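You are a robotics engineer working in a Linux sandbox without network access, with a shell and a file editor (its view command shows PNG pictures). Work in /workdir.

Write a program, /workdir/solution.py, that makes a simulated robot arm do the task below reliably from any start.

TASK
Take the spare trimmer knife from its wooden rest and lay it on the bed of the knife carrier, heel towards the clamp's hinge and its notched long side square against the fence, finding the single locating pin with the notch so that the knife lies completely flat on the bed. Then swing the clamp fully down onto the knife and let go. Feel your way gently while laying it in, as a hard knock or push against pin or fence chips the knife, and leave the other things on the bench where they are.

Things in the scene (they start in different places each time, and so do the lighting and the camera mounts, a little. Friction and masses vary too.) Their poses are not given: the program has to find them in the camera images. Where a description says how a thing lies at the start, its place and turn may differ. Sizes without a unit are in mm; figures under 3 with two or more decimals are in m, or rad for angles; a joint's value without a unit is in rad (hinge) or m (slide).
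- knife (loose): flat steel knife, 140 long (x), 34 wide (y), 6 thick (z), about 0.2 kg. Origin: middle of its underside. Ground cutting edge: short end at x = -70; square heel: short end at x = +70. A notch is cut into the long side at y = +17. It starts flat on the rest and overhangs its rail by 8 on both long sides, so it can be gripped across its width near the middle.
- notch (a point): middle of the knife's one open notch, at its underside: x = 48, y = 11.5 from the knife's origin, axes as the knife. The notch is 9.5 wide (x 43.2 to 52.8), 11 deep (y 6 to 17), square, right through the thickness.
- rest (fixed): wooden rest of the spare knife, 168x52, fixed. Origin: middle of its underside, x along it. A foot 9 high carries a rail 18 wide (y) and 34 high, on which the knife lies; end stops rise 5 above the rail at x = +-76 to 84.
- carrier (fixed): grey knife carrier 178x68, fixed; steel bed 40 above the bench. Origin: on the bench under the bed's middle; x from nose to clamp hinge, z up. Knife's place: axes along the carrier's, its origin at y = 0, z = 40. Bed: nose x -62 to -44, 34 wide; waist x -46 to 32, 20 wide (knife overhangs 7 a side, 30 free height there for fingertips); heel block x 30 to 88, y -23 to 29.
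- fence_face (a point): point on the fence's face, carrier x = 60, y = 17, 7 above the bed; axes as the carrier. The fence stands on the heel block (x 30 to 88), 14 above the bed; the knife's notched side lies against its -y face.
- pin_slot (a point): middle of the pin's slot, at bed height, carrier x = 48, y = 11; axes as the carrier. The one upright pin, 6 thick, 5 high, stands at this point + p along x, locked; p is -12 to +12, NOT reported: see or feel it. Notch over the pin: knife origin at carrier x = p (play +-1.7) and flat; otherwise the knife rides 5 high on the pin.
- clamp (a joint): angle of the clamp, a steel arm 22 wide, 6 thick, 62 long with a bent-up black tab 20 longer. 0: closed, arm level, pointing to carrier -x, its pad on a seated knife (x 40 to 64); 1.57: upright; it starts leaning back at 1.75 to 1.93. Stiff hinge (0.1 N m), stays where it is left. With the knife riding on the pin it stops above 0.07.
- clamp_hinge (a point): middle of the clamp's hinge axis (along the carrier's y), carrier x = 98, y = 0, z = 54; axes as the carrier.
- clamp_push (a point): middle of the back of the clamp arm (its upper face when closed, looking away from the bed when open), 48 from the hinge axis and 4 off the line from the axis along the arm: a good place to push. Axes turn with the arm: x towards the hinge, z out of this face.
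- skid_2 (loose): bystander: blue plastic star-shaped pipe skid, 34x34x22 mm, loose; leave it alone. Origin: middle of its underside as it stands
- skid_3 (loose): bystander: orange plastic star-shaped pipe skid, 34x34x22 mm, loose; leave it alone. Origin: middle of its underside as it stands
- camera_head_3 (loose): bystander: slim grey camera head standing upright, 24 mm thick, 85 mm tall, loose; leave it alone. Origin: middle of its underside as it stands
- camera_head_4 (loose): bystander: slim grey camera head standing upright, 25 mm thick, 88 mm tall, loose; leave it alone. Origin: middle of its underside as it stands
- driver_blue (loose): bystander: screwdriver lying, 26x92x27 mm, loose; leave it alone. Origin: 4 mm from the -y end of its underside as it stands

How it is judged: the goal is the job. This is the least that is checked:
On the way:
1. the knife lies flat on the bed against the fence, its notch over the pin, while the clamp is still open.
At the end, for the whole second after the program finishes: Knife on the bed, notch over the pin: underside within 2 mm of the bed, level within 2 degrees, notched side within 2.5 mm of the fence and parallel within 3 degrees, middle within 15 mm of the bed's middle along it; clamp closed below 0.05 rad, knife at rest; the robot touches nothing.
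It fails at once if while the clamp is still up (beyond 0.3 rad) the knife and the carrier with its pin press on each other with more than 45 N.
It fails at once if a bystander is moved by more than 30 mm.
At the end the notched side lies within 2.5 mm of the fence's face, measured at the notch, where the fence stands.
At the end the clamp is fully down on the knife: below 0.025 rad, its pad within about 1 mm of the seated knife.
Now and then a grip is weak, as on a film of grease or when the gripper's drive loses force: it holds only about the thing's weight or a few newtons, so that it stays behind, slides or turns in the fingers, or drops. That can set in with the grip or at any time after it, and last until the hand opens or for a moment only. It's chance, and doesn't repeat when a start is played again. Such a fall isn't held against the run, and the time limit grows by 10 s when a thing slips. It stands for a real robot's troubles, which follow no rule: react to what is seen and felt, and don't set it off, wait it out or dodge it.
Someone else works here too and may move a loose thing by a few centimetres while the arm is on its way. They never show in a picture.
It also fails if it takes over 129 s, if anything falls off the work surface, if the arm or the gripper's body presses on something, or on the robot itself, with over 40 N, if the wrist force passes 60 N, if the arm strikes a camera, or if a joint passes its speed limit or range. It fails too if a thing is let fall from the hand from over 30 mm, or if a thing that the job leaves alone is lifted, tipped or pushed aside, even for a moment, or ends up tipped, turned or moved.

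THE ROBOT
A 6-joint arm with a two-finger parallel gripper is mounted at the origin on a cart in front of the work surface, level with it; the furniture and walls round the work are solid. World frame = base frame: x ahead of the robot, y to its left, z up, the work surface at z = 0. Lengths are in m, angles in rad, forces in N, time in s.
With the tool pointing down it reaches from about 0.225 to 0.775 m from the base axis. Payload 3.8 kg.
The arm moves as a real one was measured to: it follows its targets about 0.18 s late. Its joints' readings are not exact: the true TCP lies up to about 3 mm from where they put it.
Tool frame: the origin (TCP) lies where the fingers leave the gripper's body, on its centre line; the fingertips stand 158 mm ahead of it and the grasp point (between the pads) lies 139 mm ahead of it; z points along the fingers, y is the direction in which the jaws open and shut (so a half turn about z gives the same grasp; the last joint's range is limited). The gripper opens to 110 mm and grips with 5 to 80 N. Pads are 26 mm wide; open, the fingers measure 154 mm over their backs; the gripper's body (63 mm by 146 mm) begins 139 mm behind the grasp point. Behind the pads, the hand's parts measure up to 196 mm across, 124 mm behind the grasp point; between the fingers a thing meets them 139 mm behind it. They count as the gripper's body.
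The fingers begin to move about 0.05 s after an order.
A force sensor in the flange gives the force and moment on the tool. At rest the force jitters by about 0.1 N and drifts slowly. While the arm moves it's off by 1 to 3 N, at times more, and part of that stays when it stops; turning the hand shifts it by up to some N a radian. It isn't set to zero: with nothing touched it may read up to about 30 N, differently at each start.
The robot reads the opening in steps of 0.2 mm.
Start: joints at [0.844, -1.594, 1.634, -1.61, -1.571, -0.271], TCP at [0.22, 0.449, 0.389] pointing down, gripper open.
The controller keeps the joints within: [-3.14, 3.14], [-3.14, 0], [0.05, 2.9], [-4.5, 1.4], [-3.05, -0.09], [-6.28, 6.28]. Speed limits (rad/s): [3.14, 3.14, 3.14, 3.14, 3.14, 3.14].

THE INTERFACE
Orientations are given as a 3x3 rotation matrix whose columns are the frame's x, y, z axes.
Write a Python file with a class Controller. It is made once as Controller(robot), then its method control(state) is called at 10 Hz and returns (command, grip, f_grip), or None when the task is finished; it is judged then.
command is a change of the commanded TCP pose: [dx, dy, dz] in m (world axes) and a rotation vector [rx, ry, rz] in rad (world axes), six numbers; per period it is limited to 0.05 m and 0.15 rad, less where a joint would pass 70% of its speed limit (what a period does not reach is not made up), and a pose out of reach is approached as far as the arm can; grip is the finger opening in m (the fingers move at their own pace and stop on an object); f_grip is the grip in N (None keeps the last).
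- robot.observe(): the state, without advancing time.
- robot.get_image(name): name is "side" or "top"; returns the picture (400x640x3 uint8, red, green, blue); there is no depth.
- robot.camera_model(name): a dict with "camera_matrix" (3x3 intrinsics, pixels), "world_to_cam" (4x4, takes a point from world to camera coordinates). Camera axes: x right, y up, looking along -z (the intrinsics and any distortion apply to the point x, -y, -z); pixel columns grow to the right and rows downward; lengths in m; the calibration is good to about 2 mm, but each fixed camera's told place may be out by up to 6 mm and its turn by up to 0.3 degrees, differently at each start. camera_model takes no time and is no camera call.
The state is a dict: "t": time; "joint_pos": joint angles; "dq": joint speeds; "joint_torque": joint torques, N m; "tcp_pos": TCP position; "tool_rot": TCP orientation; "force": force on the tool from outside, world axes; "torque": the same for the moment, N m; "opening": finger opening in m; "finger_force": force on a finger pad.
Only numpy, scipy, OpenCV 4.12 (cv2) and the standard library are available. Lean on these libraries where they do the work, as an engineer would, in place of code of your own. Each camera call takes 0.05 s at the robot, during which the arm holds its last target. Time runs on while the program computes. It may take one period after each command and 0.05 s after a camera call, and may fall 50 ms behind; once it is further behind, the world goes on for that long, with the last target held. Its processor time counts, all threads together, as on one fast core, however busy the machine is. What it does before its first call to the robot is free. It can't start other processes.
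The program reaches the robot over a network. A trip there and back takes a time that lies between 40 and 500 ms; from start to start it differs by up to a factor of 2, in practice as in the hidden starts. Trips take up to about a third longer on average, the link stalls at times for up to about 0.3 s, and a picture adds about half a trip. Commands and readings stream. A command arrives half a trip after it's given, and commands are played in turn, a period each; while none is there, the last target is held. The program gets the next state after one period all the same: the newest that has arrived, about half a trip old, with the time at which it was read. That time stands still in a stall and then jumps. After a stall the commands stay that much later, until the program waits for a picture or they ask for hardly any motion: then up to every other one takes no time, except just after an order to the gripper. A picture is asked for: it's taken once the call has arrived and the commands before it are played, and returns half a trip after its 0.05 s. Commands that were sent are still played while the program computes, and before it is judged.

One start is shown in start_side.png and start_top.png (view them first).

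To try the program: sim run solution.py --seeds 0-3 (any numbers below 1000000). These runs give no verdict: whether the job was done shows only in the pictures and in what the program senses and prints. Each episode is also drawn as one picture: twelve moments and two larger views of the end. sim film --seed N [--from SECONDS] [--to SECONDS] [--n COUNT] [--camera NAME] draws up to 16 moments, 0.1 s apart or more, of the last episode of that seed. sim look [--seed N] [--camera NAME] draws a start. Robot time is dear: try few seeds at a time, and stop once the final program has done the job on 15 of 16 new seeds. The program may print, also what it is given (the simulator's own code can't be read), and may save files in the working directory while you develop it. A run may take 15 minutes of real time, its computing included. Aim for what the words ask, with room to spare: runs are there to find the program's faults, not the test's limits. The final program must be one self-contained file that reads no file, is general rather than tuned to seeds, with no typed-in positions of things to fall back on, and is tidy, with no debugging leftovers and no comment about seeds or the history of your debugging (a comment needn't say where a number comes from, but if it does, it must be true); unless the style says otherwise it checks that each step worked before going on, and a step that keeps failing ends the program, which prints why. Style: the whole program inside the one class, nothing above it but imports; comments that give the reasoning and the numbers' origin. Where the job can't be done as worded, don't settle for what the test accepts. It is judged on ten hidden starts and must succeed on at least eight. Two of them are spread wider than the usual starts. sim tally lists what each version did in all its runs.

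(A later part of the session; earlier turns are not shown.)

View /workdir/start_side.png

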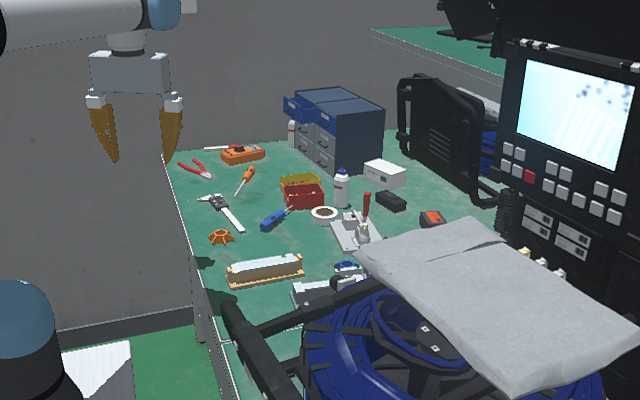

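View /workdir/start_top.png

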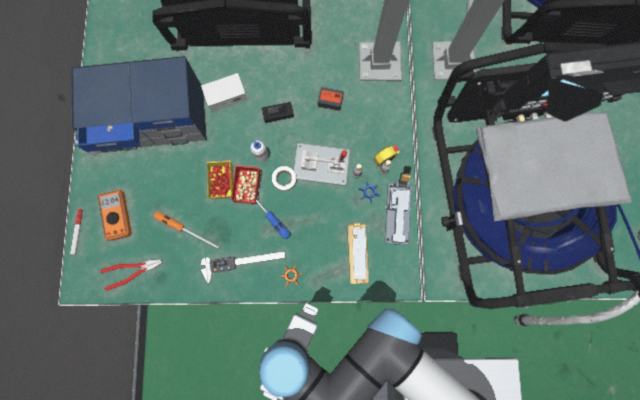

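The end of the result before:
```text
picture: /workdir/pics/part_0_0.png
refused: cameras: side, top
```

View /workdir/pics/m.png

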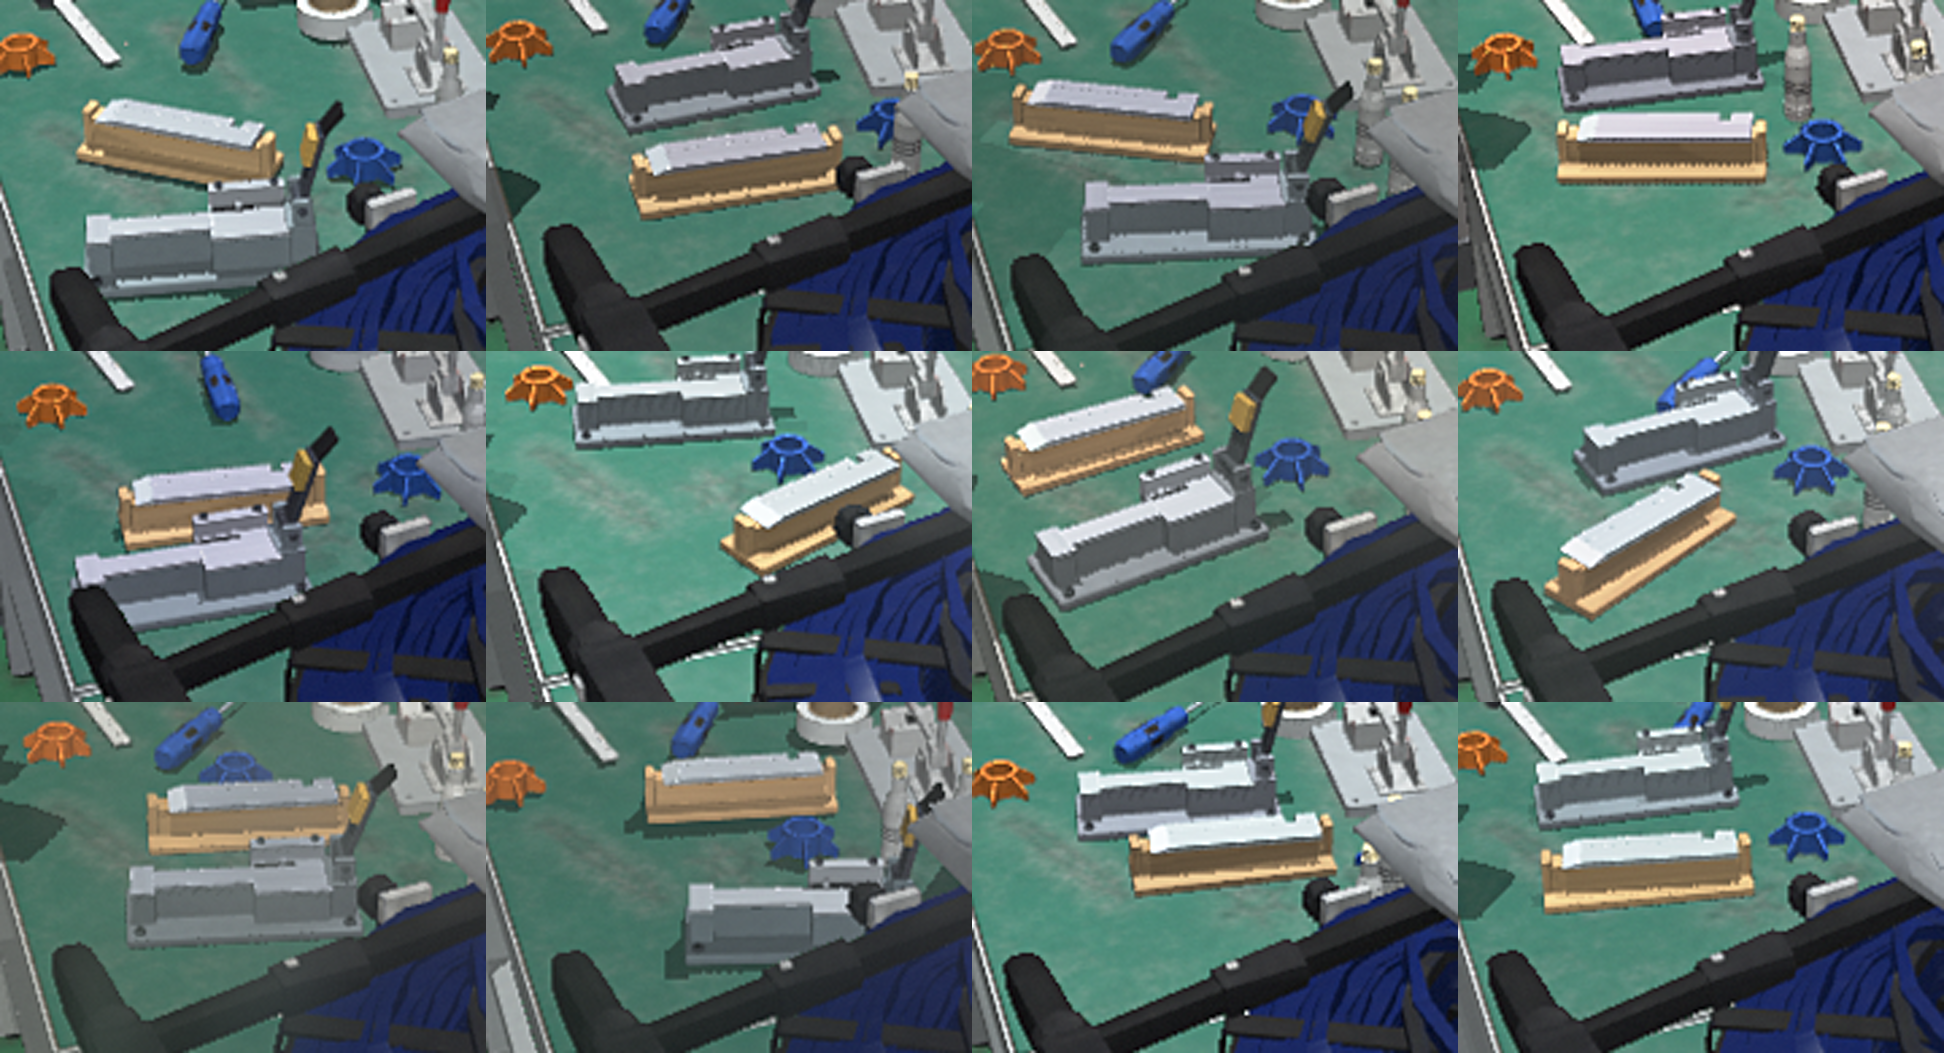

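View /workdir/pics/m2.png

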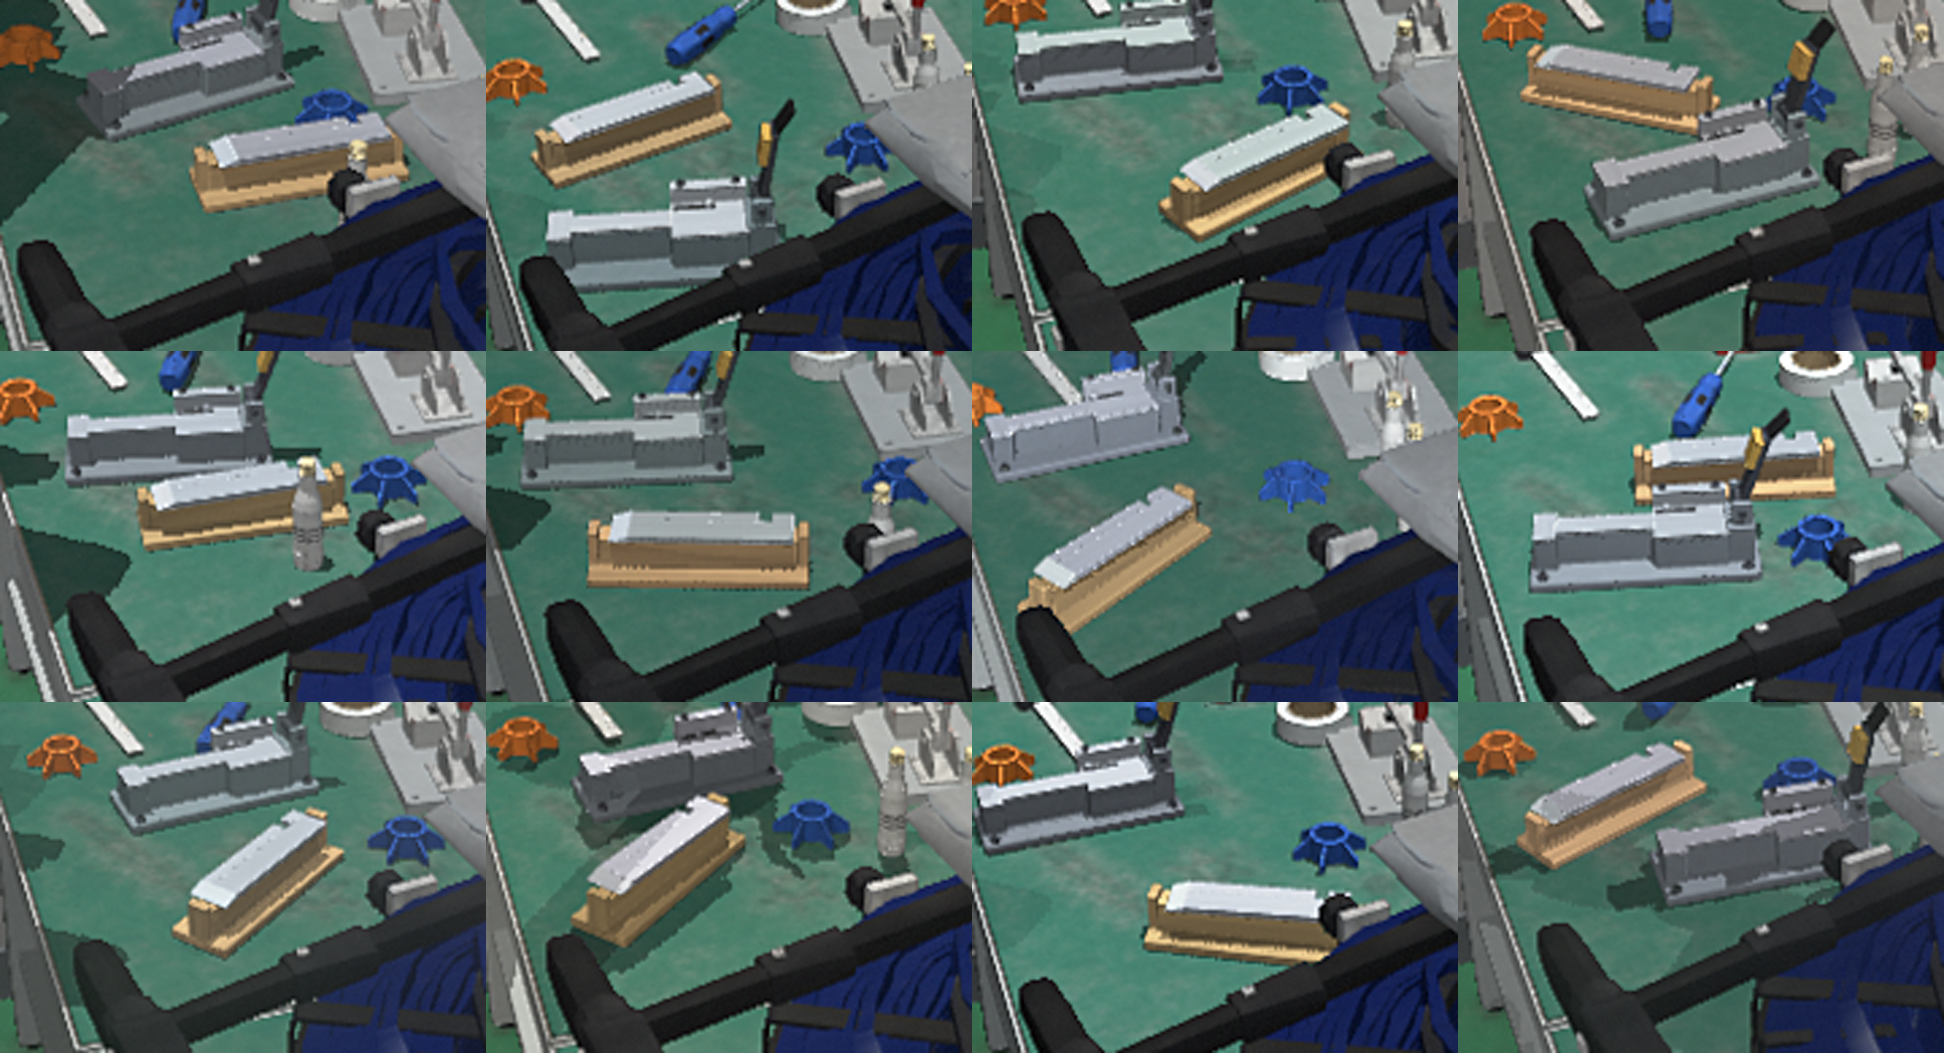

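```bash
cd /workdir; cat > reg.py <<'E'
import pickle,cv2,numpy as np
d=pickle.load(open('data/000.pkl','rb'))
F=np.diag([1,-1,-1.])
sift=cv2.SIFT_create(contrastThreshold=0.01)
out={}
def g(im): return cv2.resize(cv2.cvtColor(im,cv2.COLOR_RGB2GRAY),None,fx=2,fy=2,interpolation=cv2.INTER_CUBIC)
d1=pickle.load(open('data/001.pkl','rb'))
ref={}
for n in ('top','side'):
    m=d[n+'_m'];K=m['camera_matrix'];T=m['world_to_cam']
    im=np.mean(d[n],0).astype(np.uint8)
    k,de=sift.detectAndCompute(g(im),None)
    px=np.array([q.pt for q in k])/2-.25
    C=np.linalg.inv(T)[:3,3]; r=(T[:3,:3].T@F@np.linalg.inv(K)@np.c_[px,np.ones(len(px))].T).T
    P=C+r*(-C[2]/r[:,2])[:,None]
    ok=(P[:,0]>.29)&(P[:,0]<.85)&(P[:,1]>-.02)&(P[:,1]<1.1)
    P=P[ok];de=de[ok]
    for s in range(1,26):
        im2=d1[n][0] if s==1 else cv2.imread('looks/%s_%d.png'%(n,s))[...,::-1].copy()
        k2,de2=sift.detectAndCompute(g(im2),None)
        ms=[a for a,b in cv2.BFMatcher().knnMatch(de,de2,k=2) if a.distance<.8*b.distance]
        X=P[[a.queryIdx for a in ms]];u=np.array([k2[a.trainIdx].pt for a in ms])/2-.25
        rv=cv2.Rodrigues(F@T[:3,:3])[0];tv=(F@T[:3,3])[:,None].copy()
        okk,rv,tv,inl=cv2.solvePnPRansac(X,u,K,None,rv,tv,True,2000,1.0)
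        T2=np.eye(4);T2[:3,:3]=F@cv2.Rodrigues(rv)[0];T2[:3,3]=F@tv[:,0]
        print(n,s,len(inl),np.linalg.inv(T2)[:3,3].round(3))
        out.setdefault(s,{})[n]=[im2];out[s][n+'_m']={'camera_matrix':K,'world_to_cam':T2}
out[0]=d;out[1]=d1
pickle.dump(out,open('all.pkl','wb'))
im=[cv2.imread('looks/side_%d.png'%s) for s in (8,15)]
a=[im[0][235:310,235:330],im[1][235:310,220:315]]
im=[cv2.imread('looks/top_%d.png'%s) for s in (8,15)]
b=[im[0][195:290,345:440],im[1][210:305,355:450]]
cv2.imwrite('pics/m.png',cv2.resize(np.vstack([np.hstack(a),np.hstack(b)]),None,fx=9,fy=9,interpolation=cv2.INTER_NEAREST))
E
python3 reg.py
```

View /workdir/pics/m.png

View /workdir/pics/part_0_0.png

```text
top 1 222 [0.357 0.405 1.383]
top 2 79 [0.361 0.396 1.407]
top 3 171 [0.345 0.421 1.404]
top 4 159 [0.352 0.394 1.375]
top 5 133 [0.328 0.386 1.406]
top 6 61 [0.333 0.378 1.407]
top 7 120 [0.337 0.39  1.363]
top 8 81 [0.378 0.405 1.406]
top 9 267 [0.314 0.394 1.398]
top 10 157 [0.338 0.386 1.404]
top 11 167 [0.324 0.382 1.374]
top 12 137 [0.301 0.403 1.395]
top 13 167 [0.362 0.355 1.38 ]
top 14 203 [0.317 0.406 1.369]
top 15 147 [0.297 0.383 1.364]
top 16 154 [0.295 0.401 1.398]
top 17 152 [0.36  0.411 1.381]
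top 18 247 [0.32  0.38  1.404]
top 19 140 [0.347 0.399 1.415]
top 20 62 [0.376 0.415 1.398]
top 21 165 [0.335 0.398 1.402]
top 22 252 [0.329 0.391 1.4  ]
top 23 211 [0.319 0.403 1.401]
top 24 62 [0.424 0.385 1.397]
top 25 127 [0.309 0.417 1.392]
side 1 120 [ 0.195 -0.705  0.713]
side 2 197 [ 0.22  -0.709  0.714]
side 3 286 [ 0.181 -0.717  0.705]
side 4 173 [ 0.192 -0.688  0.726]
side 5 133 [ 0.227 -0.722  0.713]
side 6 230 [ 0.191 -0.717  0.715]
side 7 155 [ 0.189 -0.745  0.671]
side 8 147 [ 0.233 -0.692  0.706]
side 9 166 [ 0.204 -0.746  0.719]
side 10 124 [ 0.205 -0.69   0.687]
side 11 106 [ 0.185 -0.717  0.694]
side 12 128 [ 0.228 -0.725  0.704]
side 13 186 [ 0.208 -0.727  0.689]
side 14 94 [ 0.24 -0.69  0.7 ]
side 15 118 [ 0.212 -0.731  0.709]
side 16 99 [ 0.229 -0.722  0.72 ]
side 17 153 [ 0.209 -0.735  0.71 ]
side 18 162 [ 0.186 -0.714  0.718]
side 19 212 [ 0.189 -0.69   0.696]
side 20 26 [ 0.217 -0.717  0.723]
side 21 207 [ 0.21  -0.701  0.691]
side 22 170 [ 0.194 -0.739  0.708]
side 23 207 [ 0.201 -0.71   0.708]
side 24 92 [ 0.235 -0.708  0.737]
side 25 132 [ 0.191 -0.725  0.721]
```

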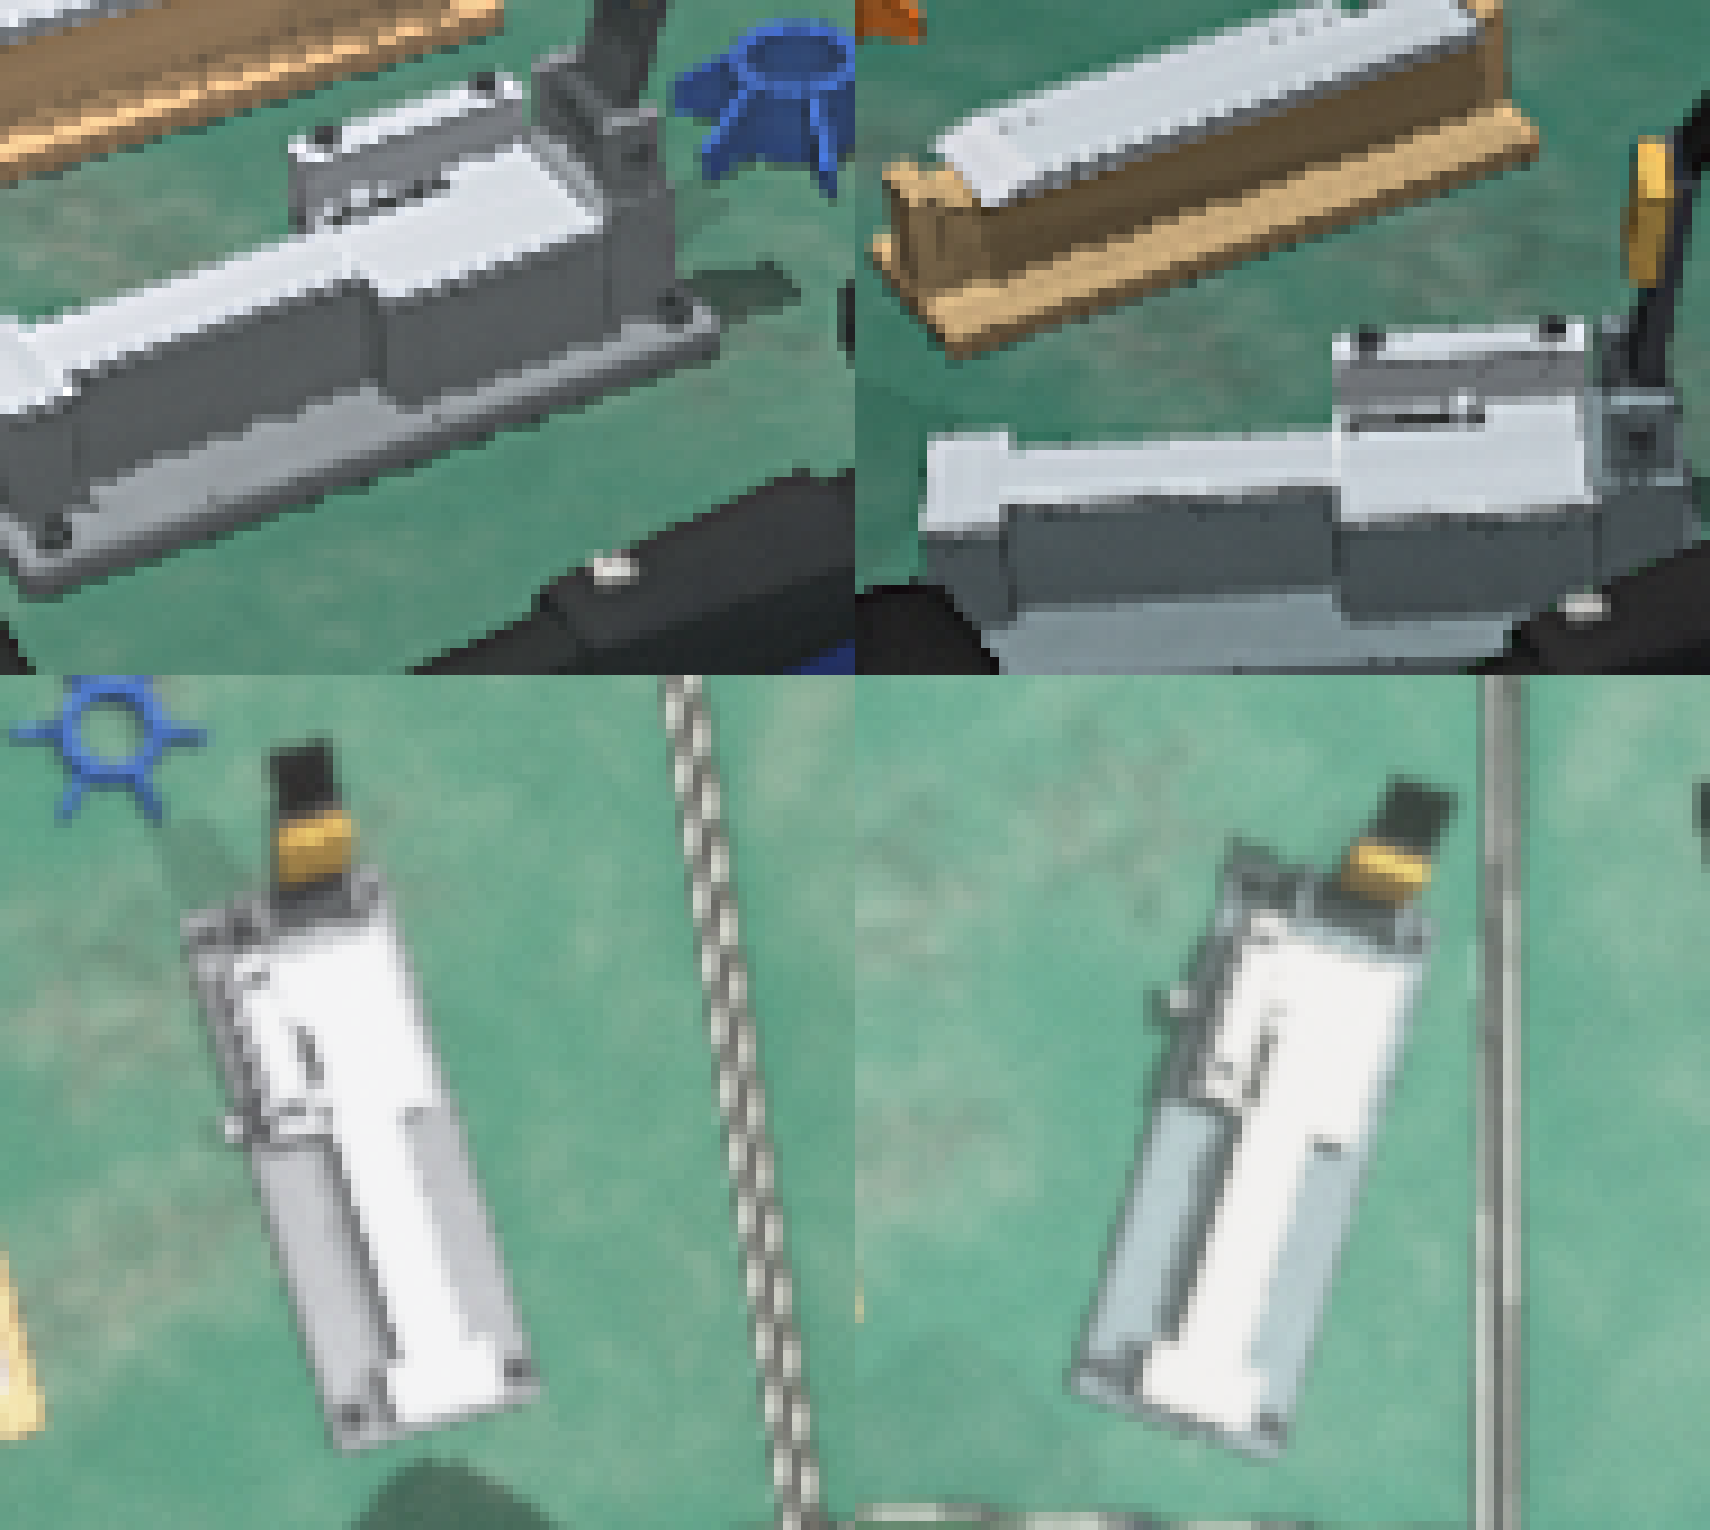

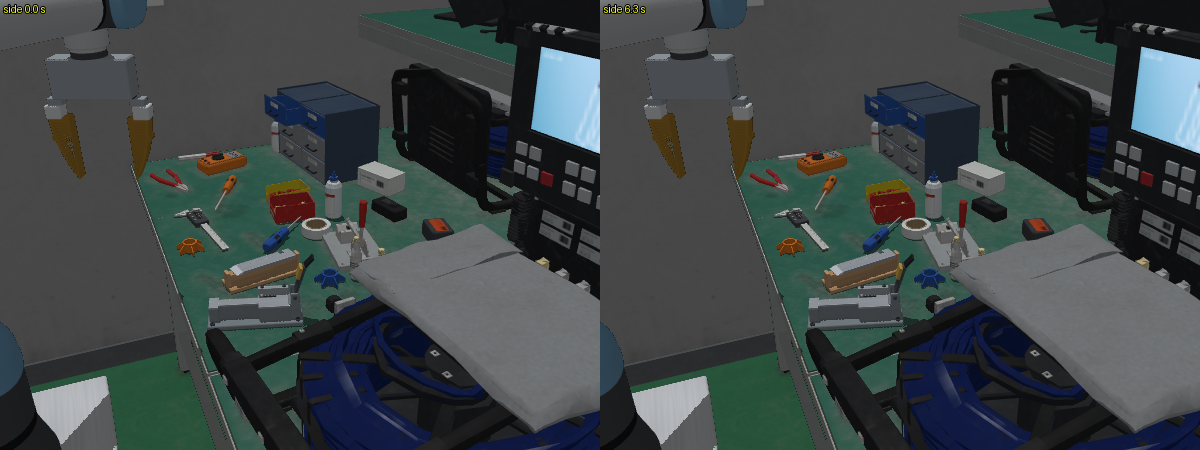

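```bash
cd /workdir; cat > vis.py <<'E'
import numpy as np, cv2
from scipy.spatial.transform import Rotation as Rot
FACES=np.array([[0,1,3,2],[4,6,7,5],[0,4,5,1],[2,3,7,6],[0,2,6,4],[1,5,7,3]])
def box(x0,x1,y0,y1,z0,z1):
    return np.array([[x,y,z] for x in (x0,x1) for y in (y0,y1) for z in (z0,z1)],float)
def rz(a): return Rot.from_rotvec([0,0,a]).as_matrix()
def ry(a): return Rot.from_rotvec([0,a,0]).as_matrix()
def view(img,m,name):
    T=m['world_to_cam'].copy();T[:3,3]*=1000
    return dict(img=img.astype(np.float32),P=m['camera_matrix']@np.diag([1,-1,-1.])@T[:3],eye=np.linalg.inv(T)[:3,3],name=name)
def proj(v,X):
    h=X@v['P'][:,:3].T+v['P'][:,3]
    return h[...,:2]/h[...,2:]
SS=5
def visible(v,B):
    Q=B[:,FACES]; c=Q.mean(2)
    n=np.cross(Q[:,:,2]-Q[:,:,0],Q[:,:,3]-Q[:,:,1])
    n*=np.sign((n*(c-B.mean(1)[:,None])).sum(-1))[...,None]
    return (n*(v['eye']-c)).sum(-1)>0
def labels(v,B,lab,roi):
    x0,y0,w,h=roi
    L=np.zeros((h*SS,w*SS),np.uint8)
    uv=np.round(((proj(v,B)-[x0,y0]+.5)*SS-.5)*16).astype(np.int32)
    for i,f in zip(*np.nonzero(visible(v,B))):
        cv2.fillConvexPoly(L,uv[i,FACES[f]],int(lab[i]*6+f+1),8,4)
    return L
def fit(v,model,q,steps,blurs=(2,2,1.5,1.5,1,1,.7,.7,.6,.6,.6,.6),show=False):
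    q=np.array(q,float);steps=np.array(steps,float);free=np.nonzero(steps)[0]
    for s in blurs:
        B,lab=model(q)
        uv=proj(v,B).reshape(-1,2)
        lo=np.maximum(uv.min(0).astype(int)-8,0);hi=np.minimum(uv.max(0).astype(int)+9,[640,400])
        w,h=hi-lo;roi=(*lo,w,h)
        img=v['img'][lo[1]:hi[1],lo[0]:hi[0]]
        soft=lambda a,s=s:cv2.GaussianBlur(a,(0,0),s)
        ms=np.hypot(s,.6 if v['name']=='top' else 0)
        L=labels(v,B,lab,roi)
        ids=np.nonzero(np.bincount(L.ravel()))[0]
        cov=np.stack([cv2.resize((L==i).astype(np.float32),(w,h),interpolation=cv2.INTER_AREA) for i in ids],-1)
        inside=(cov[...,0]<1).astype(np.uint8)
        out=1.-cv2.dilate(inside,np.ones((3,3))).astype(np.float32)
        bg=soft(img*out[...,None],2.5)/(soft(out,2.5)[...,None]+1e-6)
        use=cv2.dilate(inside,np.ones((2*int(s+1)+1,)*2))>0
        A=np.stack([soft(cov[...,k],ms) for k in range(len(ids))],-1)
        Y=soft(img)[use]; Yf=Y-(A[...,:1]*bg)[use]; A=A[use][:,1:]
        W=np.ones(len(Y))
        for _ in range(3):
            col=np.linalg.solve((A.T*W)@A+.05*np.eye(A.shape[1]),(A.T*W)@Yf+.05*Y.mean(0)).clip(0,255)
            r=Yf-A@col; e=(r**2).mean(1)
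            W=1/(1+e/max(3*np.median(e),25))
        lut=np.zeros((256,1,4),np.uint8);lut[0,0,3]=255;lut[ids[1:],0,:3]=col.round()
        def paint(q):
            L=labels(v,*model(q),roi)
            c=soft(cv2.resize(cv2.LUT(cv2.merge([L]*4),lut),(w,h),interpolation=cv2.INTER_AREA).astype(np.float32),ms)
            return c[...,:3]+c[...,3:]/255*bg
        if len(free):
            J=np.stack([(paint(q+d)-paint(q-d))[use].ravel()/2 for d in np.diag(steps)[free]],1)
            W3=np.repeat(W,3)
            H=(J.T*W3)@J
            q[free]+=steps[free]*np.clip(1.3*np.linalg.solve(H+100*np.eye(len(free)),(J.T*W3)@r.ravel()),-4,4)
    cost=np.log1p(e/50).mean()
    if show: return q,cost,np.vstack([img,paint(q)])
    return q,cost
def place(B,q): return B@rz(q[2]).T+[q[0],q[1],0]
def order(parts,eye):
    return parts
def carrier(q,eye,g=None):
    # q x,y,yaw,clamp
    x0,x1,y0,y1,hb,hx,hy0,hy1,hz,fy,ez,ey=g if g is not None else G
    e=rz(-q[2])@(eye-[q[0],q[1],0])
    base=[(box(x0,x1,y0,y1,0,hb),0)]
    row=[(box(-62,-44,-17,17,hb,40),1),(box(-44,30,-10,10,hb,40),1),(box(30,88,-23,29,hb,40),1),(box(88,hx,hy0,hy1,hb,hz),2)]
    row.sort(key=lambda b:-max(b[0][0,0]-e[0],e[0]-b[0][7,0]))
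    arm=lambda *a:box(*a)@ry(q[3]).T+[98,0,54]
    tab=(box(-20,0,-11,11,-2,2)@ry(.6).T+[-62,0,1])@ry(q[3]).T+[98,0,54]
    ears=[(box(90,106,12,ey,hz,ez),2),(box(90,106,-ey,-12,hz,ez),2)]
    if e[1]>0: ears=ears[::-1]
    top=[ears[0],(tab,6),(arm(-62,0,-11,11,-2,4),4),(arm(-58,-34,-11,11,-8,-2),5),ears[1],(box(33,63,9,13,40,40.1),7),(box(30,88,17,fy,40,54),3)]
    p=base+row+top
    return place(np.array([b for b,_ in p]),q),[l for _,l in p]
G=[-68,110,-31,37,10,108,-23,23,40,29,62,20]
def rest(q,eye,g=None):
    sy,bx,bz=g if g is not None else GR
    p=[(box(-84,84,-26,26,0,9),0),(box(-76,76,-9,9,9,34),1),(box(76,84,-sy,sy,9,39),2)]
    def kn(B): return place(B+[0,0,34],q[3:6])
    bev=box(-70,bx,-17,17,0,6);bev[[1,3],2]=bz
    k=[(box(43.2,52.8,-17,6,0,6),3),(box(52.8,70,-17,17,0,6),3),(box(bx,43.2,-17,17,0,6),3),(bev,4)]
    p+=[(kn(b),l) for b,l in k]+[(box(-84,-76,-sy,sy,9,39),2)]
    return place(np.array([b for b,_ in p]),q),[l for _,l in p]
GR=[14,-58,1]
def coarse(v):
    S=3.;xs=np.arange(200,800,S);ys=np.arange(-300,600,S)
    X=np.stack(np.broadcast_arrays(xs[None],ys[:,None],20.),-1)
    uv=proj(v,X).astype(np.float32)
    im=cv2.remap(v['img'],uv[...,0],uv[...,1],cv2.INTER_LINEAR)
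    R,Gn,Bl=im.transpose(2,0,1);t=im.sum(2)+20
    green=np.clip(((Gn-R)/t-.02)/.04,0,1)*np.clip(((Gn-Bl)/t+.03)/.03,0,1)
    wood=np.clip(((R-Bl)/t-.04)/.05,0,1)
    blue=np.clip(((Bl-R)/t-.08)/.05,0,1)
    dark=np.clip((170-t)/50,0,1)
    grey=(1-green)*(1-wood)*(1-blue)*(1-dark)
    n=48;gy,gx=np.mgrid[-n:n+1,-n:n+1]*S
    res={}
    for a in np.radians(np.arange(-180,180,6)):
        x=gx*np.cos(a)+gy*np.sin(a);y=-gx*np.sin(a)+gy*np.cos(a)
        def R_(x0,x1,y0,y1): return ((x>=x0)&(x<=x1)&(y>=y0)&(y<=y1)).astype(np.float32)
        def m(f,k): return cv2.filter2D(f,-1,k/k.sum())
        c=R_(-68,105,-31,37)
        sc={'carrier':m(grey,c)-m(grey,R_(-82,105,-45,51)-c)+.5*m(wood,R_(100,125,-18,18))}
        if abs(a)<=np.pi/2:
            k=R_(-68,68,-14,14);f=R_(-84,84,-26,26)
            sc['rest']=m(wood,f-k)+.5*m(wood+grey,k)-m(wood+grey,R_(-96,96,-38,38)-f)
        for k,s in sc.items():
            _,b,_,(i,j)=cv2.minMaxLoc(s)
            if b>res.get(k,[-9])[0]: res[k]=(b,xs[i],ys[j],a)
    return res
E
cat > t1.py <<'E'
from vis import *
import pickle,time
cv2.setNumThreads(1)
D=pickle.load(open('all.pkl','rb'));out={};tiles=[]
np.set_printoptions(precision=1,suppress=True,linewidth=200)
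for s in sorted(D):
    d=D[s];V={n:view(d[n][0],d[n+'_m'],n) for n in ('top','side')}
    t=time.time();c=coarse(V['top']);t1=time.time()-t
    qc=[*c['carrier'][1:],1.84];qr=[*c['rest'][1:],0,0,0];o={};row=[]
    for n,v in V.items():
        qc,cc,a=fit(v,lambda q:carrier(q,v['eye']),qc,[1,1,.015,.03],show=True)
        qr,cr,b=fit(v,lambda q:rest(q,v['eye']),qr,[1,1,.015,1,1,.015],show=True)
        o[n]=(qc,qr)
        for z in (a,b):
            T=np.zeros((210,130,3),np.uint8);z=z[:210,:130];T[:z.shape[0],:z.shape[1]]=z.clip(0,255);row.append(T)
    tiles.append(np.hstack(row))
    out[s]=o;k=np.array([1,1,57.3,57.3]);k2=np.array([1,1,57.3]*2)
    print(s,'%.2f %.2f'%(c['carrier'][0],c['rest'][0]),o['top'][0]*k,(o['side'][0]-o['top'][0])*k,o['top'][1]*k2,(o['side'][1]-o['top'][1])*k2,'%.2f %.2f'%(t1,time.time()-t))
pickle.dump(out,open('fits.pkl','wb'))
cv2.imwrite('pics/m.png',cv2.resize(np.vstack([tiles[0],tiles[1]]),None,fx=3.5,fy=3.5,interpolation=cv2.INTER_CUBIC)[...,::-1])
E
OMP_NUM_THREADS=1 python3 t1.py
```

View /workdir/pics/m.png

```text
0 1.15 0.96 [411.7 222.6 -16.8 112.9] [-6.4 -1.8 -0.5  0.6] [490.9 349.4   7.6   3.2   1.7   2.5] [-5.8 -7.9  0.  -0.2  4.2  0.1] 5.00 6.85
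1 1.12 1.03 [478.7 351.2   5.2 111.7] [  6.2 -14.4  -0.4  -4.7] [531.6 170.1   6.4   1.3  -0.2  -2.7] [ -0.5   2.1   8.5   1.3 -18.  -10. ] 5.35 6.80
2 1.08 0.95 [418.7 179.8 -13.6 107.6] [-0.3  3.4 -0.7 -2.4] [464.3 316.8 -38.9   1.8  -0.3  -1. ] [-2.5  1.6 -1.8 -1.1 -1.   1.8] 4.68 6.06
3 1.05 0.91 [493.8 349.8   3.7 109.7] [-6.4  1.5 -1.  -0.7] [493.2 216.   -3.3  -2.1   0.5  -0.7] [-4.2 -0.1 -0.2  0.4  1.4  0.5] 4.53 5.75
4 1.04 0.96 [453.  191.  -14.  111.2] [-1.9 10.8 -0.2  0.8] [447.9 333.8 -28.5   0.8   1.6  -0.7] [-3.8  6.7  0.3 -0.8  1.8 -0. ] 4.84 6.31
5 1.13 0.94 [471.5 406.8  -7.2 111. ] [-1.8  2.3  0.2 -0. ] [460.2 277.  -20.1   3.5   0.2  -0.3] [-0.5 -0.1  0.  -0.6  2.5 -0.5] 5.06 7.17
6 1.11 0.96 [397.8 170.1  -4.1 110.8] [-3.7  5.1 -0.5 -1.5] [473.1 257.5  -6.   -1.5  -2.   -3.2] [-5.5  3.   1.8  0.4  0.7 -2.2] 5.95 7.71
7 1.15 0.97 [471.6 413.4  -9.4 107.2] [-8.3 -8.6 -0.2 -1.5] [563.9 219.7  22.    0.4  -1.5  -1.7] [-8.9 -2.8 -0.  -3.6 -8.7  0.1] 4.93 7.09
8 1.08 0.91 [424.  215.1   9.7 112.8] [ 1.   5.6 -0.4 -4.6] [448.1 368.8   8.8   1.6  -1.6  -2.4] [ 0.8 -0.6 -0.9 -1.2  4.3  0.4] 5.79 7.73
9 1.04 0.98 [498.7 347.   10.  112.3] [-3.3 -0.3 -0.8  0.3] [448.4 212.5  31.7  -0.   -0.2  -3.3] [-2.  -3.6 -0.2  0.8  1.1 -0.4] 4.66 6.07
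10 1.10 1.02 [454.7 211.1 -12.  109.9] [-3.   1.3 -0.3 -1.1] [515.6 317.3 -11.4   3.7   0.6   0.7] [-3.1 -1.4  0.2 -0.9  2.7 -1. ] 4.64 5.92
11 1.08 1.05 [498.5 183.7 -17.  111. ] [-4.9 -2.9  0.3 -4.5] [539.8 382.3 -11.8   1.5  -1.    1. ] [-6.  -0.2 -0.4 -0.8 -2.4 -0.2] 4.63 5.89
12 1.15 0.93 [488.6 367.6 -10.3 110.2] [-1.1  0.2 -0.8 -5.6] [527.4 268.6  -8.5   2.8  -2.4  -2.5] [ 0.3 -3.5 -0.1  0.1  2.7 -0.8] 4.44 5.69
13 1.08 0.98 [475.1 401.1  -8.1 111.2] [-8.   1.  -0.3 11.7] [468.5 262.1 -11.8   3.7  -1.6  -2.8] [-8.1 -1.8 -0.8 -0.6  2.8 -0.1] 4.42 5.58
14 1.14 0.94 [481.1 361.7  15.2 104.2] [-3.1  4.8 -3.3  0.7] [551.2 224.9  -2.1   1.5   1.    1.3] [ 2.5  2.8  0.2  0.7  1.  -1. ] 4.39 5.63
15 1.05 1.01 [402.9 179.3 -16.5 107.8] [-3.4 -3.1  0.9 -1.5] [444.5 336.8  11.4   3.7   0.7   0.4] [-4.  -2.7  0.5 -0.4  1.3 -0.2] 4.47 5.81
16 1.16 0.95 [413.6 390.9  -4.9 110.1] [ 0.   2.  -0.4  0.9] [508.7 194.2  22.2   2.2  -1.1  -2.3] [ 3.3 -1.8 -0.6  0.6  3.   0.7] 4.55 5.86
17 1.09 0.99 [446.3 206.5   5.4 110.1] [-1.4  0.6 -0.3 -2.1] [438.  357.8 -38.2  -0.5  -0.4   0.8] [-0.8  5.5  0.6  1.7 -7.2 -0.3] 4.61 6.06
18 1.11 0.97 [435.8 364.3 -14.8 111.4] [-6.4 -1.3  0.4 -1. ] [488.7 249.6  -8.1  -1.5  -0.9   2.3] [-5.7 -3.9 -0.2 -1.   3.2  1.1] 4.68 5.96
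19 1.08 0.96 [419.4 382.  -14.7 110.1] [-5.2  2.2 -0.5 -1.9] [454.8 211.7 -20.8   3.3   2.1  -0.7] [-4.2  2.9  0.  -0.7  1.4 -0.4] 4.54 5.72
20 1.18 0.93 [416.1 417.6   0.3 104.8] [-1.4  6.3  0.4 -2.2] [415.5 221.2  30.1   0.4   0.7  -1.4] [ 1.   3.5  0.8  1.3  2.  -0.6] 4.55 5.84
21 1.09 0.98 [411.6 259.6 -13.4 109.8] [-2.1 -0.  -1.1  0.1] [534.8 337.8 -16.3   2.   -1.5   3.5] [-2.5  0.   0.1 -0.9 -1.2 -0.1] 4.65 5.89
22 1.18 0.95 [474.7 391.1   5.4 109.6] [-4.7 -0.9 -1.1 -5.9] [488.4 232.5  36.8   0.4   0.2  -0.1] [-2.1 -5.2 -0.1  1.1  2.3  0.1] 4.64 6.02
23 1.13 0.94 [459.2 394.8   6.  112.9] [-2.5  0.6  0.1 -8. ] [431.7 256.4  39.7   0.4  -0.6  -2.3] [ 1.1 -2.2  0.1  1.   5.5 -0.2] 4.86 6.34
24 1.15 1.07 [397.8 414.8  -0.1 106.4] [-2.3  5.5  0.3  3.4] [506.7 188.2 -30.8   4.4   1.3   3.1] [-3.5  9.  -0.1  5.4  2.6  0.3] 4.81 6.32
25 1.12 1.00 [500.9 224.   -5.6 106.9] [-1.5 -3.1  1.1 -5.3] [429.  333.6  22.9  -2.8   1.1  -1.3] [-4.1  0.7  0.3  0.7 -3.1 -0.3] 4.91 6.47
```

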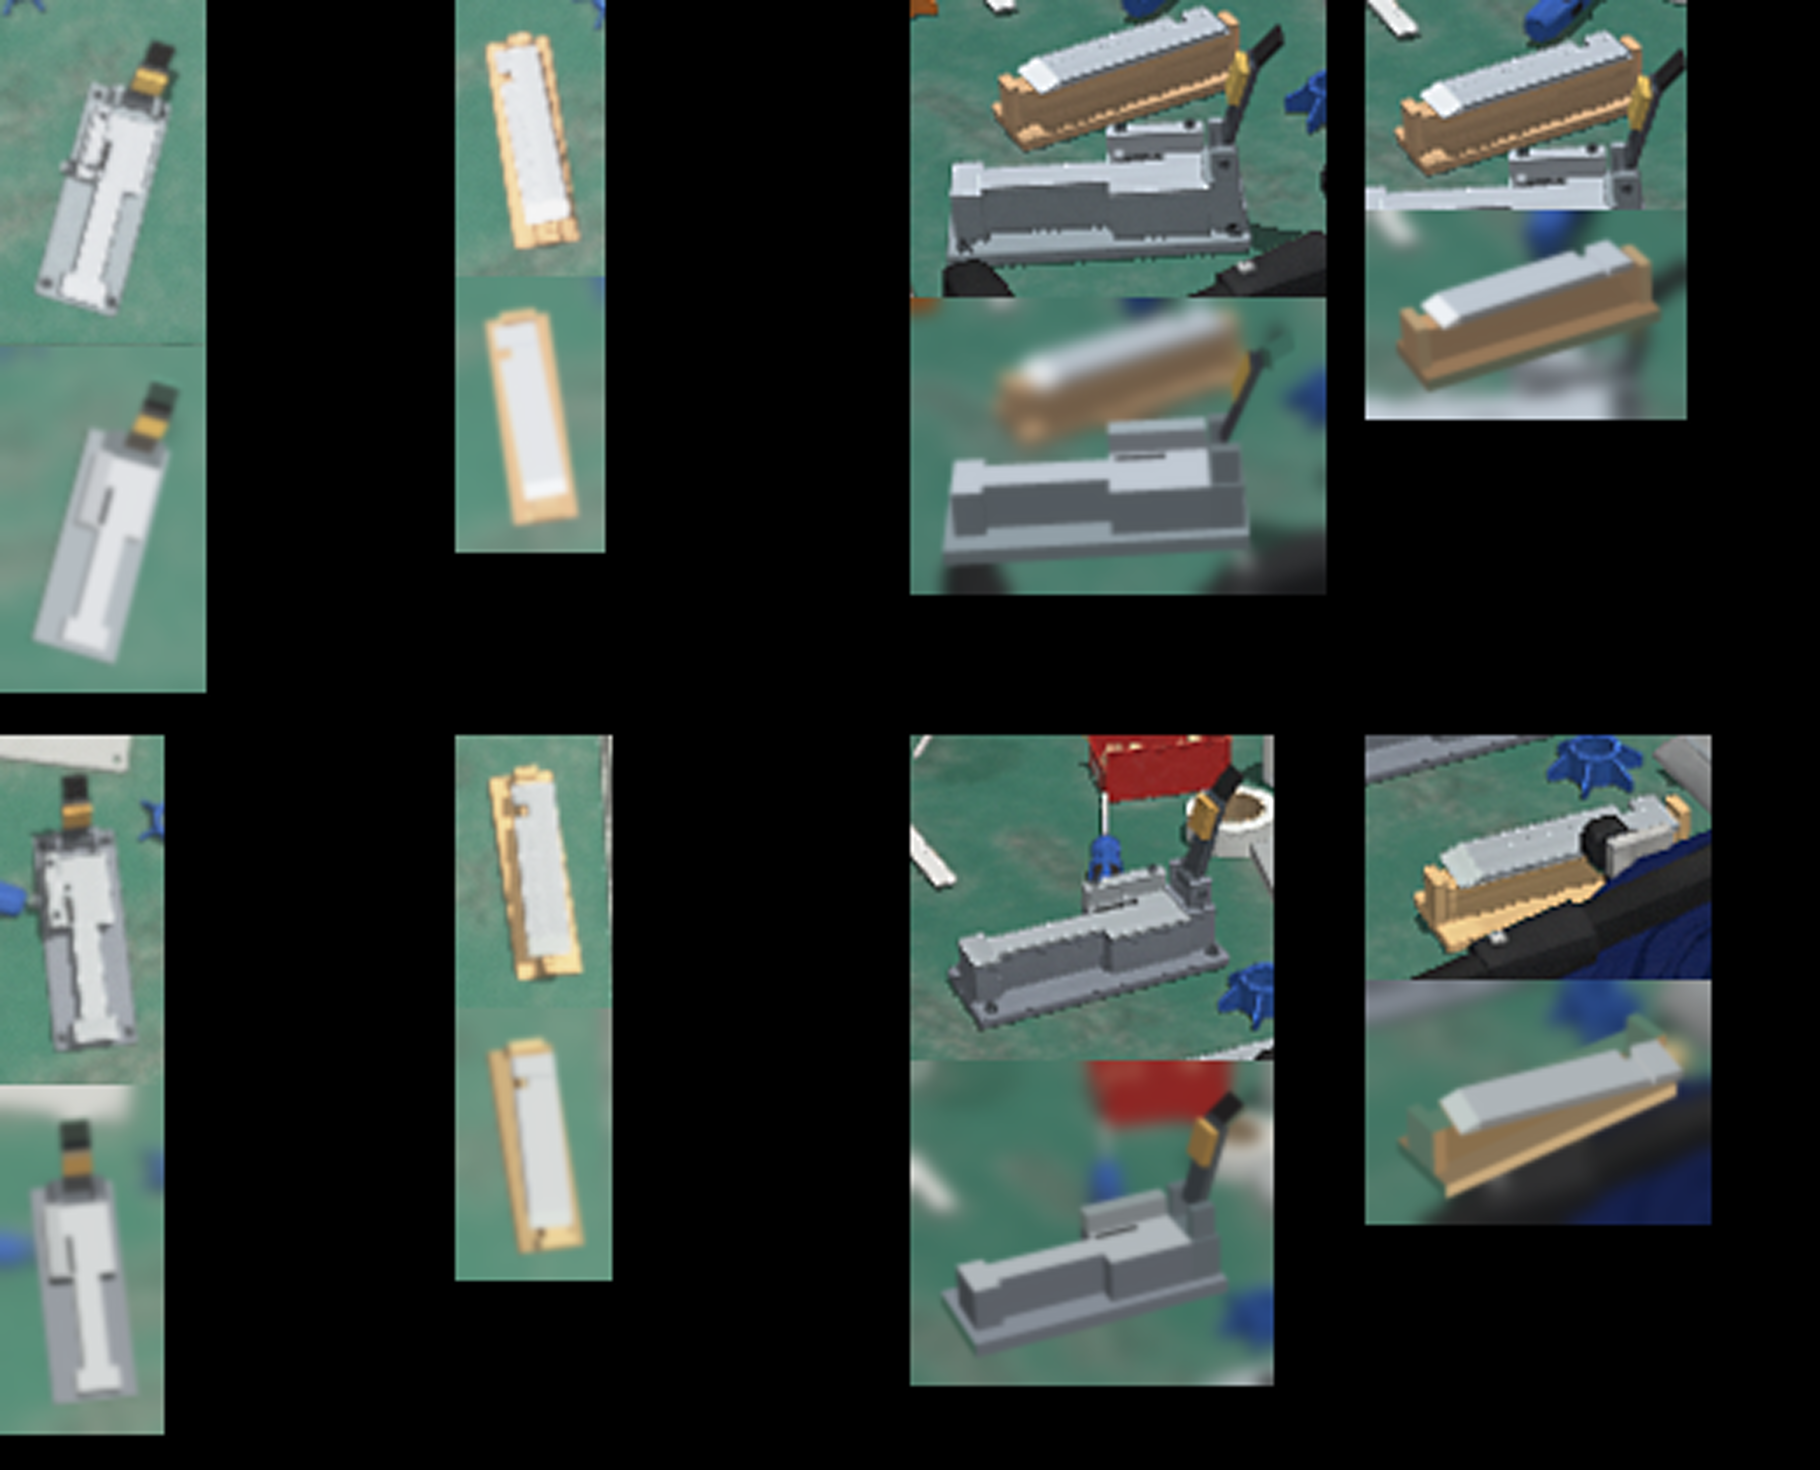

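```bash
cd /workdir; cat > t2.py <<'E'
from vis import *
import vis,pickle,time
cv2.setNumThreads(1)
D=pickle.load(open('all.pkl','rb'));Fi=pickle.load(open('fits.pkl','rb'))
np.set_printoptions(precision=1,suppress=True,linewidth=200)
def rest2(q):
    sy,bx,bz,H,hf=q[6:]
    p=[(box(-84,84,-26,26,0,hf),0),(box(-76,76,-9,9,hf,H),1),(box(76,84,-sy,sy,hf,H+5),2)]
    def kn(B): return place(B+[0,0,H],q[3:6])
    bev=box(-70,bx,-17,17,0,6);bev[[1,3],2]=bz
    k=[(box(43.2,52.8,-17,6,0,6),3),(box(52.8,70,-17,17,0,6),3),(box(bx,43.2,-17,17,0,6),3),(bev,4)]
    p+=[(kn(b),l) for b,l in k]+[(box(-84,-76,-sy,sy,hf,H+5),2)]
    return place(np.array([b for b,_ in p]),q),[l for _,l in p]
def car2(q,eye):
    x0,x1,y0,y1,hb,hx,hy0,hy1,hz,fy,ez,ey,a0,a1,ta,tl,p0,p1,pw,s0,s1,sw,ex0,ex1=q[4:]
    e=rz(-q[2])@(eye-[q[0],q[1],0])
    base=[(box(x0,x1,y0,y1,0,hb),0)]
    row=[(box(-62,-44,-17,17,hb,40),1),(box(-44,30,-10,10,hb,40),1),(box(30,88,-23,29,hb,40),1),(box(88,hx,hy0,hy1,hb,hz),2)]
    row.sort(key=lambda b:-max(b[0][0,0]-e[0],e[0]-b[0][7,0]))
    arm=lambda *a:box(*a)@ry(q[3]).T+[98,0,54]
    tab=(box(-tl,0,-11,11,-2.5,2.5)@ry(np.radians(ta)).T+[-62,0,1])@ry(q[3]).T+[98,0,54]
    ears=[(box(ex0,ex1,12,ey,hz,ez),2),(box(ex0,ex1,-ey,-12,hz,ez),2)]
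    if e[1]>0: ears=ears[::-1]
    top=[ears[0],(tab,6),(arm(-62,0,-11,11,a0,a1),4),(arm(p0,p1,-pw,pw,-8,a0),5),ears[1],(box(s0,s1,11-sw,11+sw,40,40.1),7),(box(30,88,17,fy,40,54),3)]
    p=base+row+top
    return place(np.array([b for b,_ in p]),q),[l for _,l in p]
for n in ('side','top'):
  R=[];C=[]
  for s in (0,1,3,5,7,8,9,10,12,13,15,16,17,19,20,22,24):
    d=D[s];v=view(d[n][0],d[n+'_m'],n);qc,qr=Fi[s][n]
    if n=='side':
      q,_=fit(v,rest2,[*qr[:3],0,0,0,14,-58,1,40,9],[1,1,.015,1,0,.015,1,1,1,1,1],blurs=[1.5]*4+[1]*4+[.6]*6);R.append(q[3:]);print(s,q[3:])
    g=np.array([*G,-2,4,35,22,-58,-34,11,33,63,2,90,106.]);st=np.ones(len(g));st[14]=3
    if n=='top': st[[4,8,10,12,13,14]]=0
    q,_=fit(v,lambda q:car2(q,v['eye']),[*qc[:3],1.84,*g],[1,1,.015,.02,*st],blurs=[1]*4+[.6]*8);q[3]*=57.3;C.append(q[3:])
  if R:print(np.median(R,0))
  print(n,'ang x0,x1,y0,y1,hb,hx,hy0,hy1,hz,fy,ez,ey,a0,a1,ta,tl,p0,p1,pw,s0,s1,sw,ex0,ex1');print(np.percentile(C,[25,50,75],axis=0))
E
OMP_NUM_THREADS=1 python3 t2.py
```

```text
0 [  2.2   0.    0.    7.3 -55.1   2.2  37.4   7.5]
1 [  7.6   0.   -0.1   0.4 -38.6   0.3  28.9   5.9]
3 [ -1.8   0.   -0.    8.4 -56.7   1.8  32.1   3.6]
5 [  3.1   0.   -0.    6.6 -60.4   2.   34.9   7. ]
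7 [  1.3   0.   -0.    7.9 -55.7   1.1  26.5  10.9]
8 [  0.4   0.   -0.    8.5 -55.5   1.6  32.6   4.7]
9 [  0.7   0.   -0.1   8.7 -59.    1.4  33.5   7.1]
10 [  2.7   0.   -0.    7.5 -55.4   1.7  31.5   4.5]
12 [  1.9   0.   -0.    6.3 -53.2  15.2  34.    6.1]
13 [  2.8   0.   -0.1   7.5 -55.5   1.9  32.1   5.5]
15 [  1.9   0.    0.    6.8 -54.2   2.1  34.1   6.9]
16 [  1.5   0.   -0.    7.7 -55.6   2.1  40.4  13.8]
17 [ -2.4   0.    0.    7.9 -65.9  18.4  28.4   7.5]
19 [  2.8   0.   -0.    5.9 -56.4   1.   33.5   5.8]
20 [  0.5   0.   -0.    8.7 -55.5   2.3  31.3   5.3]
22 [  0.1   0.   -0.    7.8 -55.    2.   34.7   6.1]
24 [-10.6   0.    0.   10.8 -49.5   0.1  33.    3.6]
[  1.5   0.   -0.    7.7 -55.5   1.9  33.    6.1]
side ang x0,x1,y0,y1,hb,hx,hy0,hy1,hz,fy,ez,ey,a0,a1,ta,tl,p0,p1,pw,s0,s1,sw,ex0,ex1
[[106.2 -65.8 109.4 -36.6  31.2   9.5 106.3 -21.6  19.6  40.8  27.   61.5  18.5  -2.1   2.5  27.7  20.9 -58.9 -35.7  10.1  31.8  63.3   1.8  89.2 104.8]
 [108.3 -65.1 110.4 -35.5  32.   10.1 107.5 -20.6  21.9  41.8  27.5  61.7  18.7  -2.    2.8  30.9  21.5 -57.7 -35.1  10.6  32.5  63.5   2.1  90.1 105.2]
 [108.7 -64.7 111.1 -34.   34.2  10.6 108.1 -20.4  22.8  42.3  27.7  62.   19.6  -1.6   3.4  33.5  23.  -57.4 -34.5  11.3  32.9  64.    2.2  90.7 106.2]]
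top ang x0,x1,y0,y1,hb,hx,hy0,hy1,hz,fy,ez,ey,a0,a1,ta,tl,p0,p1,pw,s0,s1,sw,ex0,ex1
[[104.4 -64.3 109.4 -33.   31.9  10.  105.2 -27.2  26.2  40.   27.7  62.   18.7  -2.    4.   35.   21.1 -65.4 -44.8  10.1  31.6  63.9   1.8  88.1 103.4]
 [105.2 -63.7 110.5 -32.8  32.2  10.  107.  -25.3  29.   40.   28.7  62.   19.5  -2.    4.   35.   26.4 -63.9 -42.7  10.3  32.6  64.5   2.2  89.9 105.3]
 [106.2 -62.8 111.6 -32.6  33.2  10.  107.5 -22.7  30.5  40.   29.5  62.   22.8  -2.    4.   35.   27.9 -58.  -38.6  11.   33.   64.9   2.5  90.8 106.1]]
```

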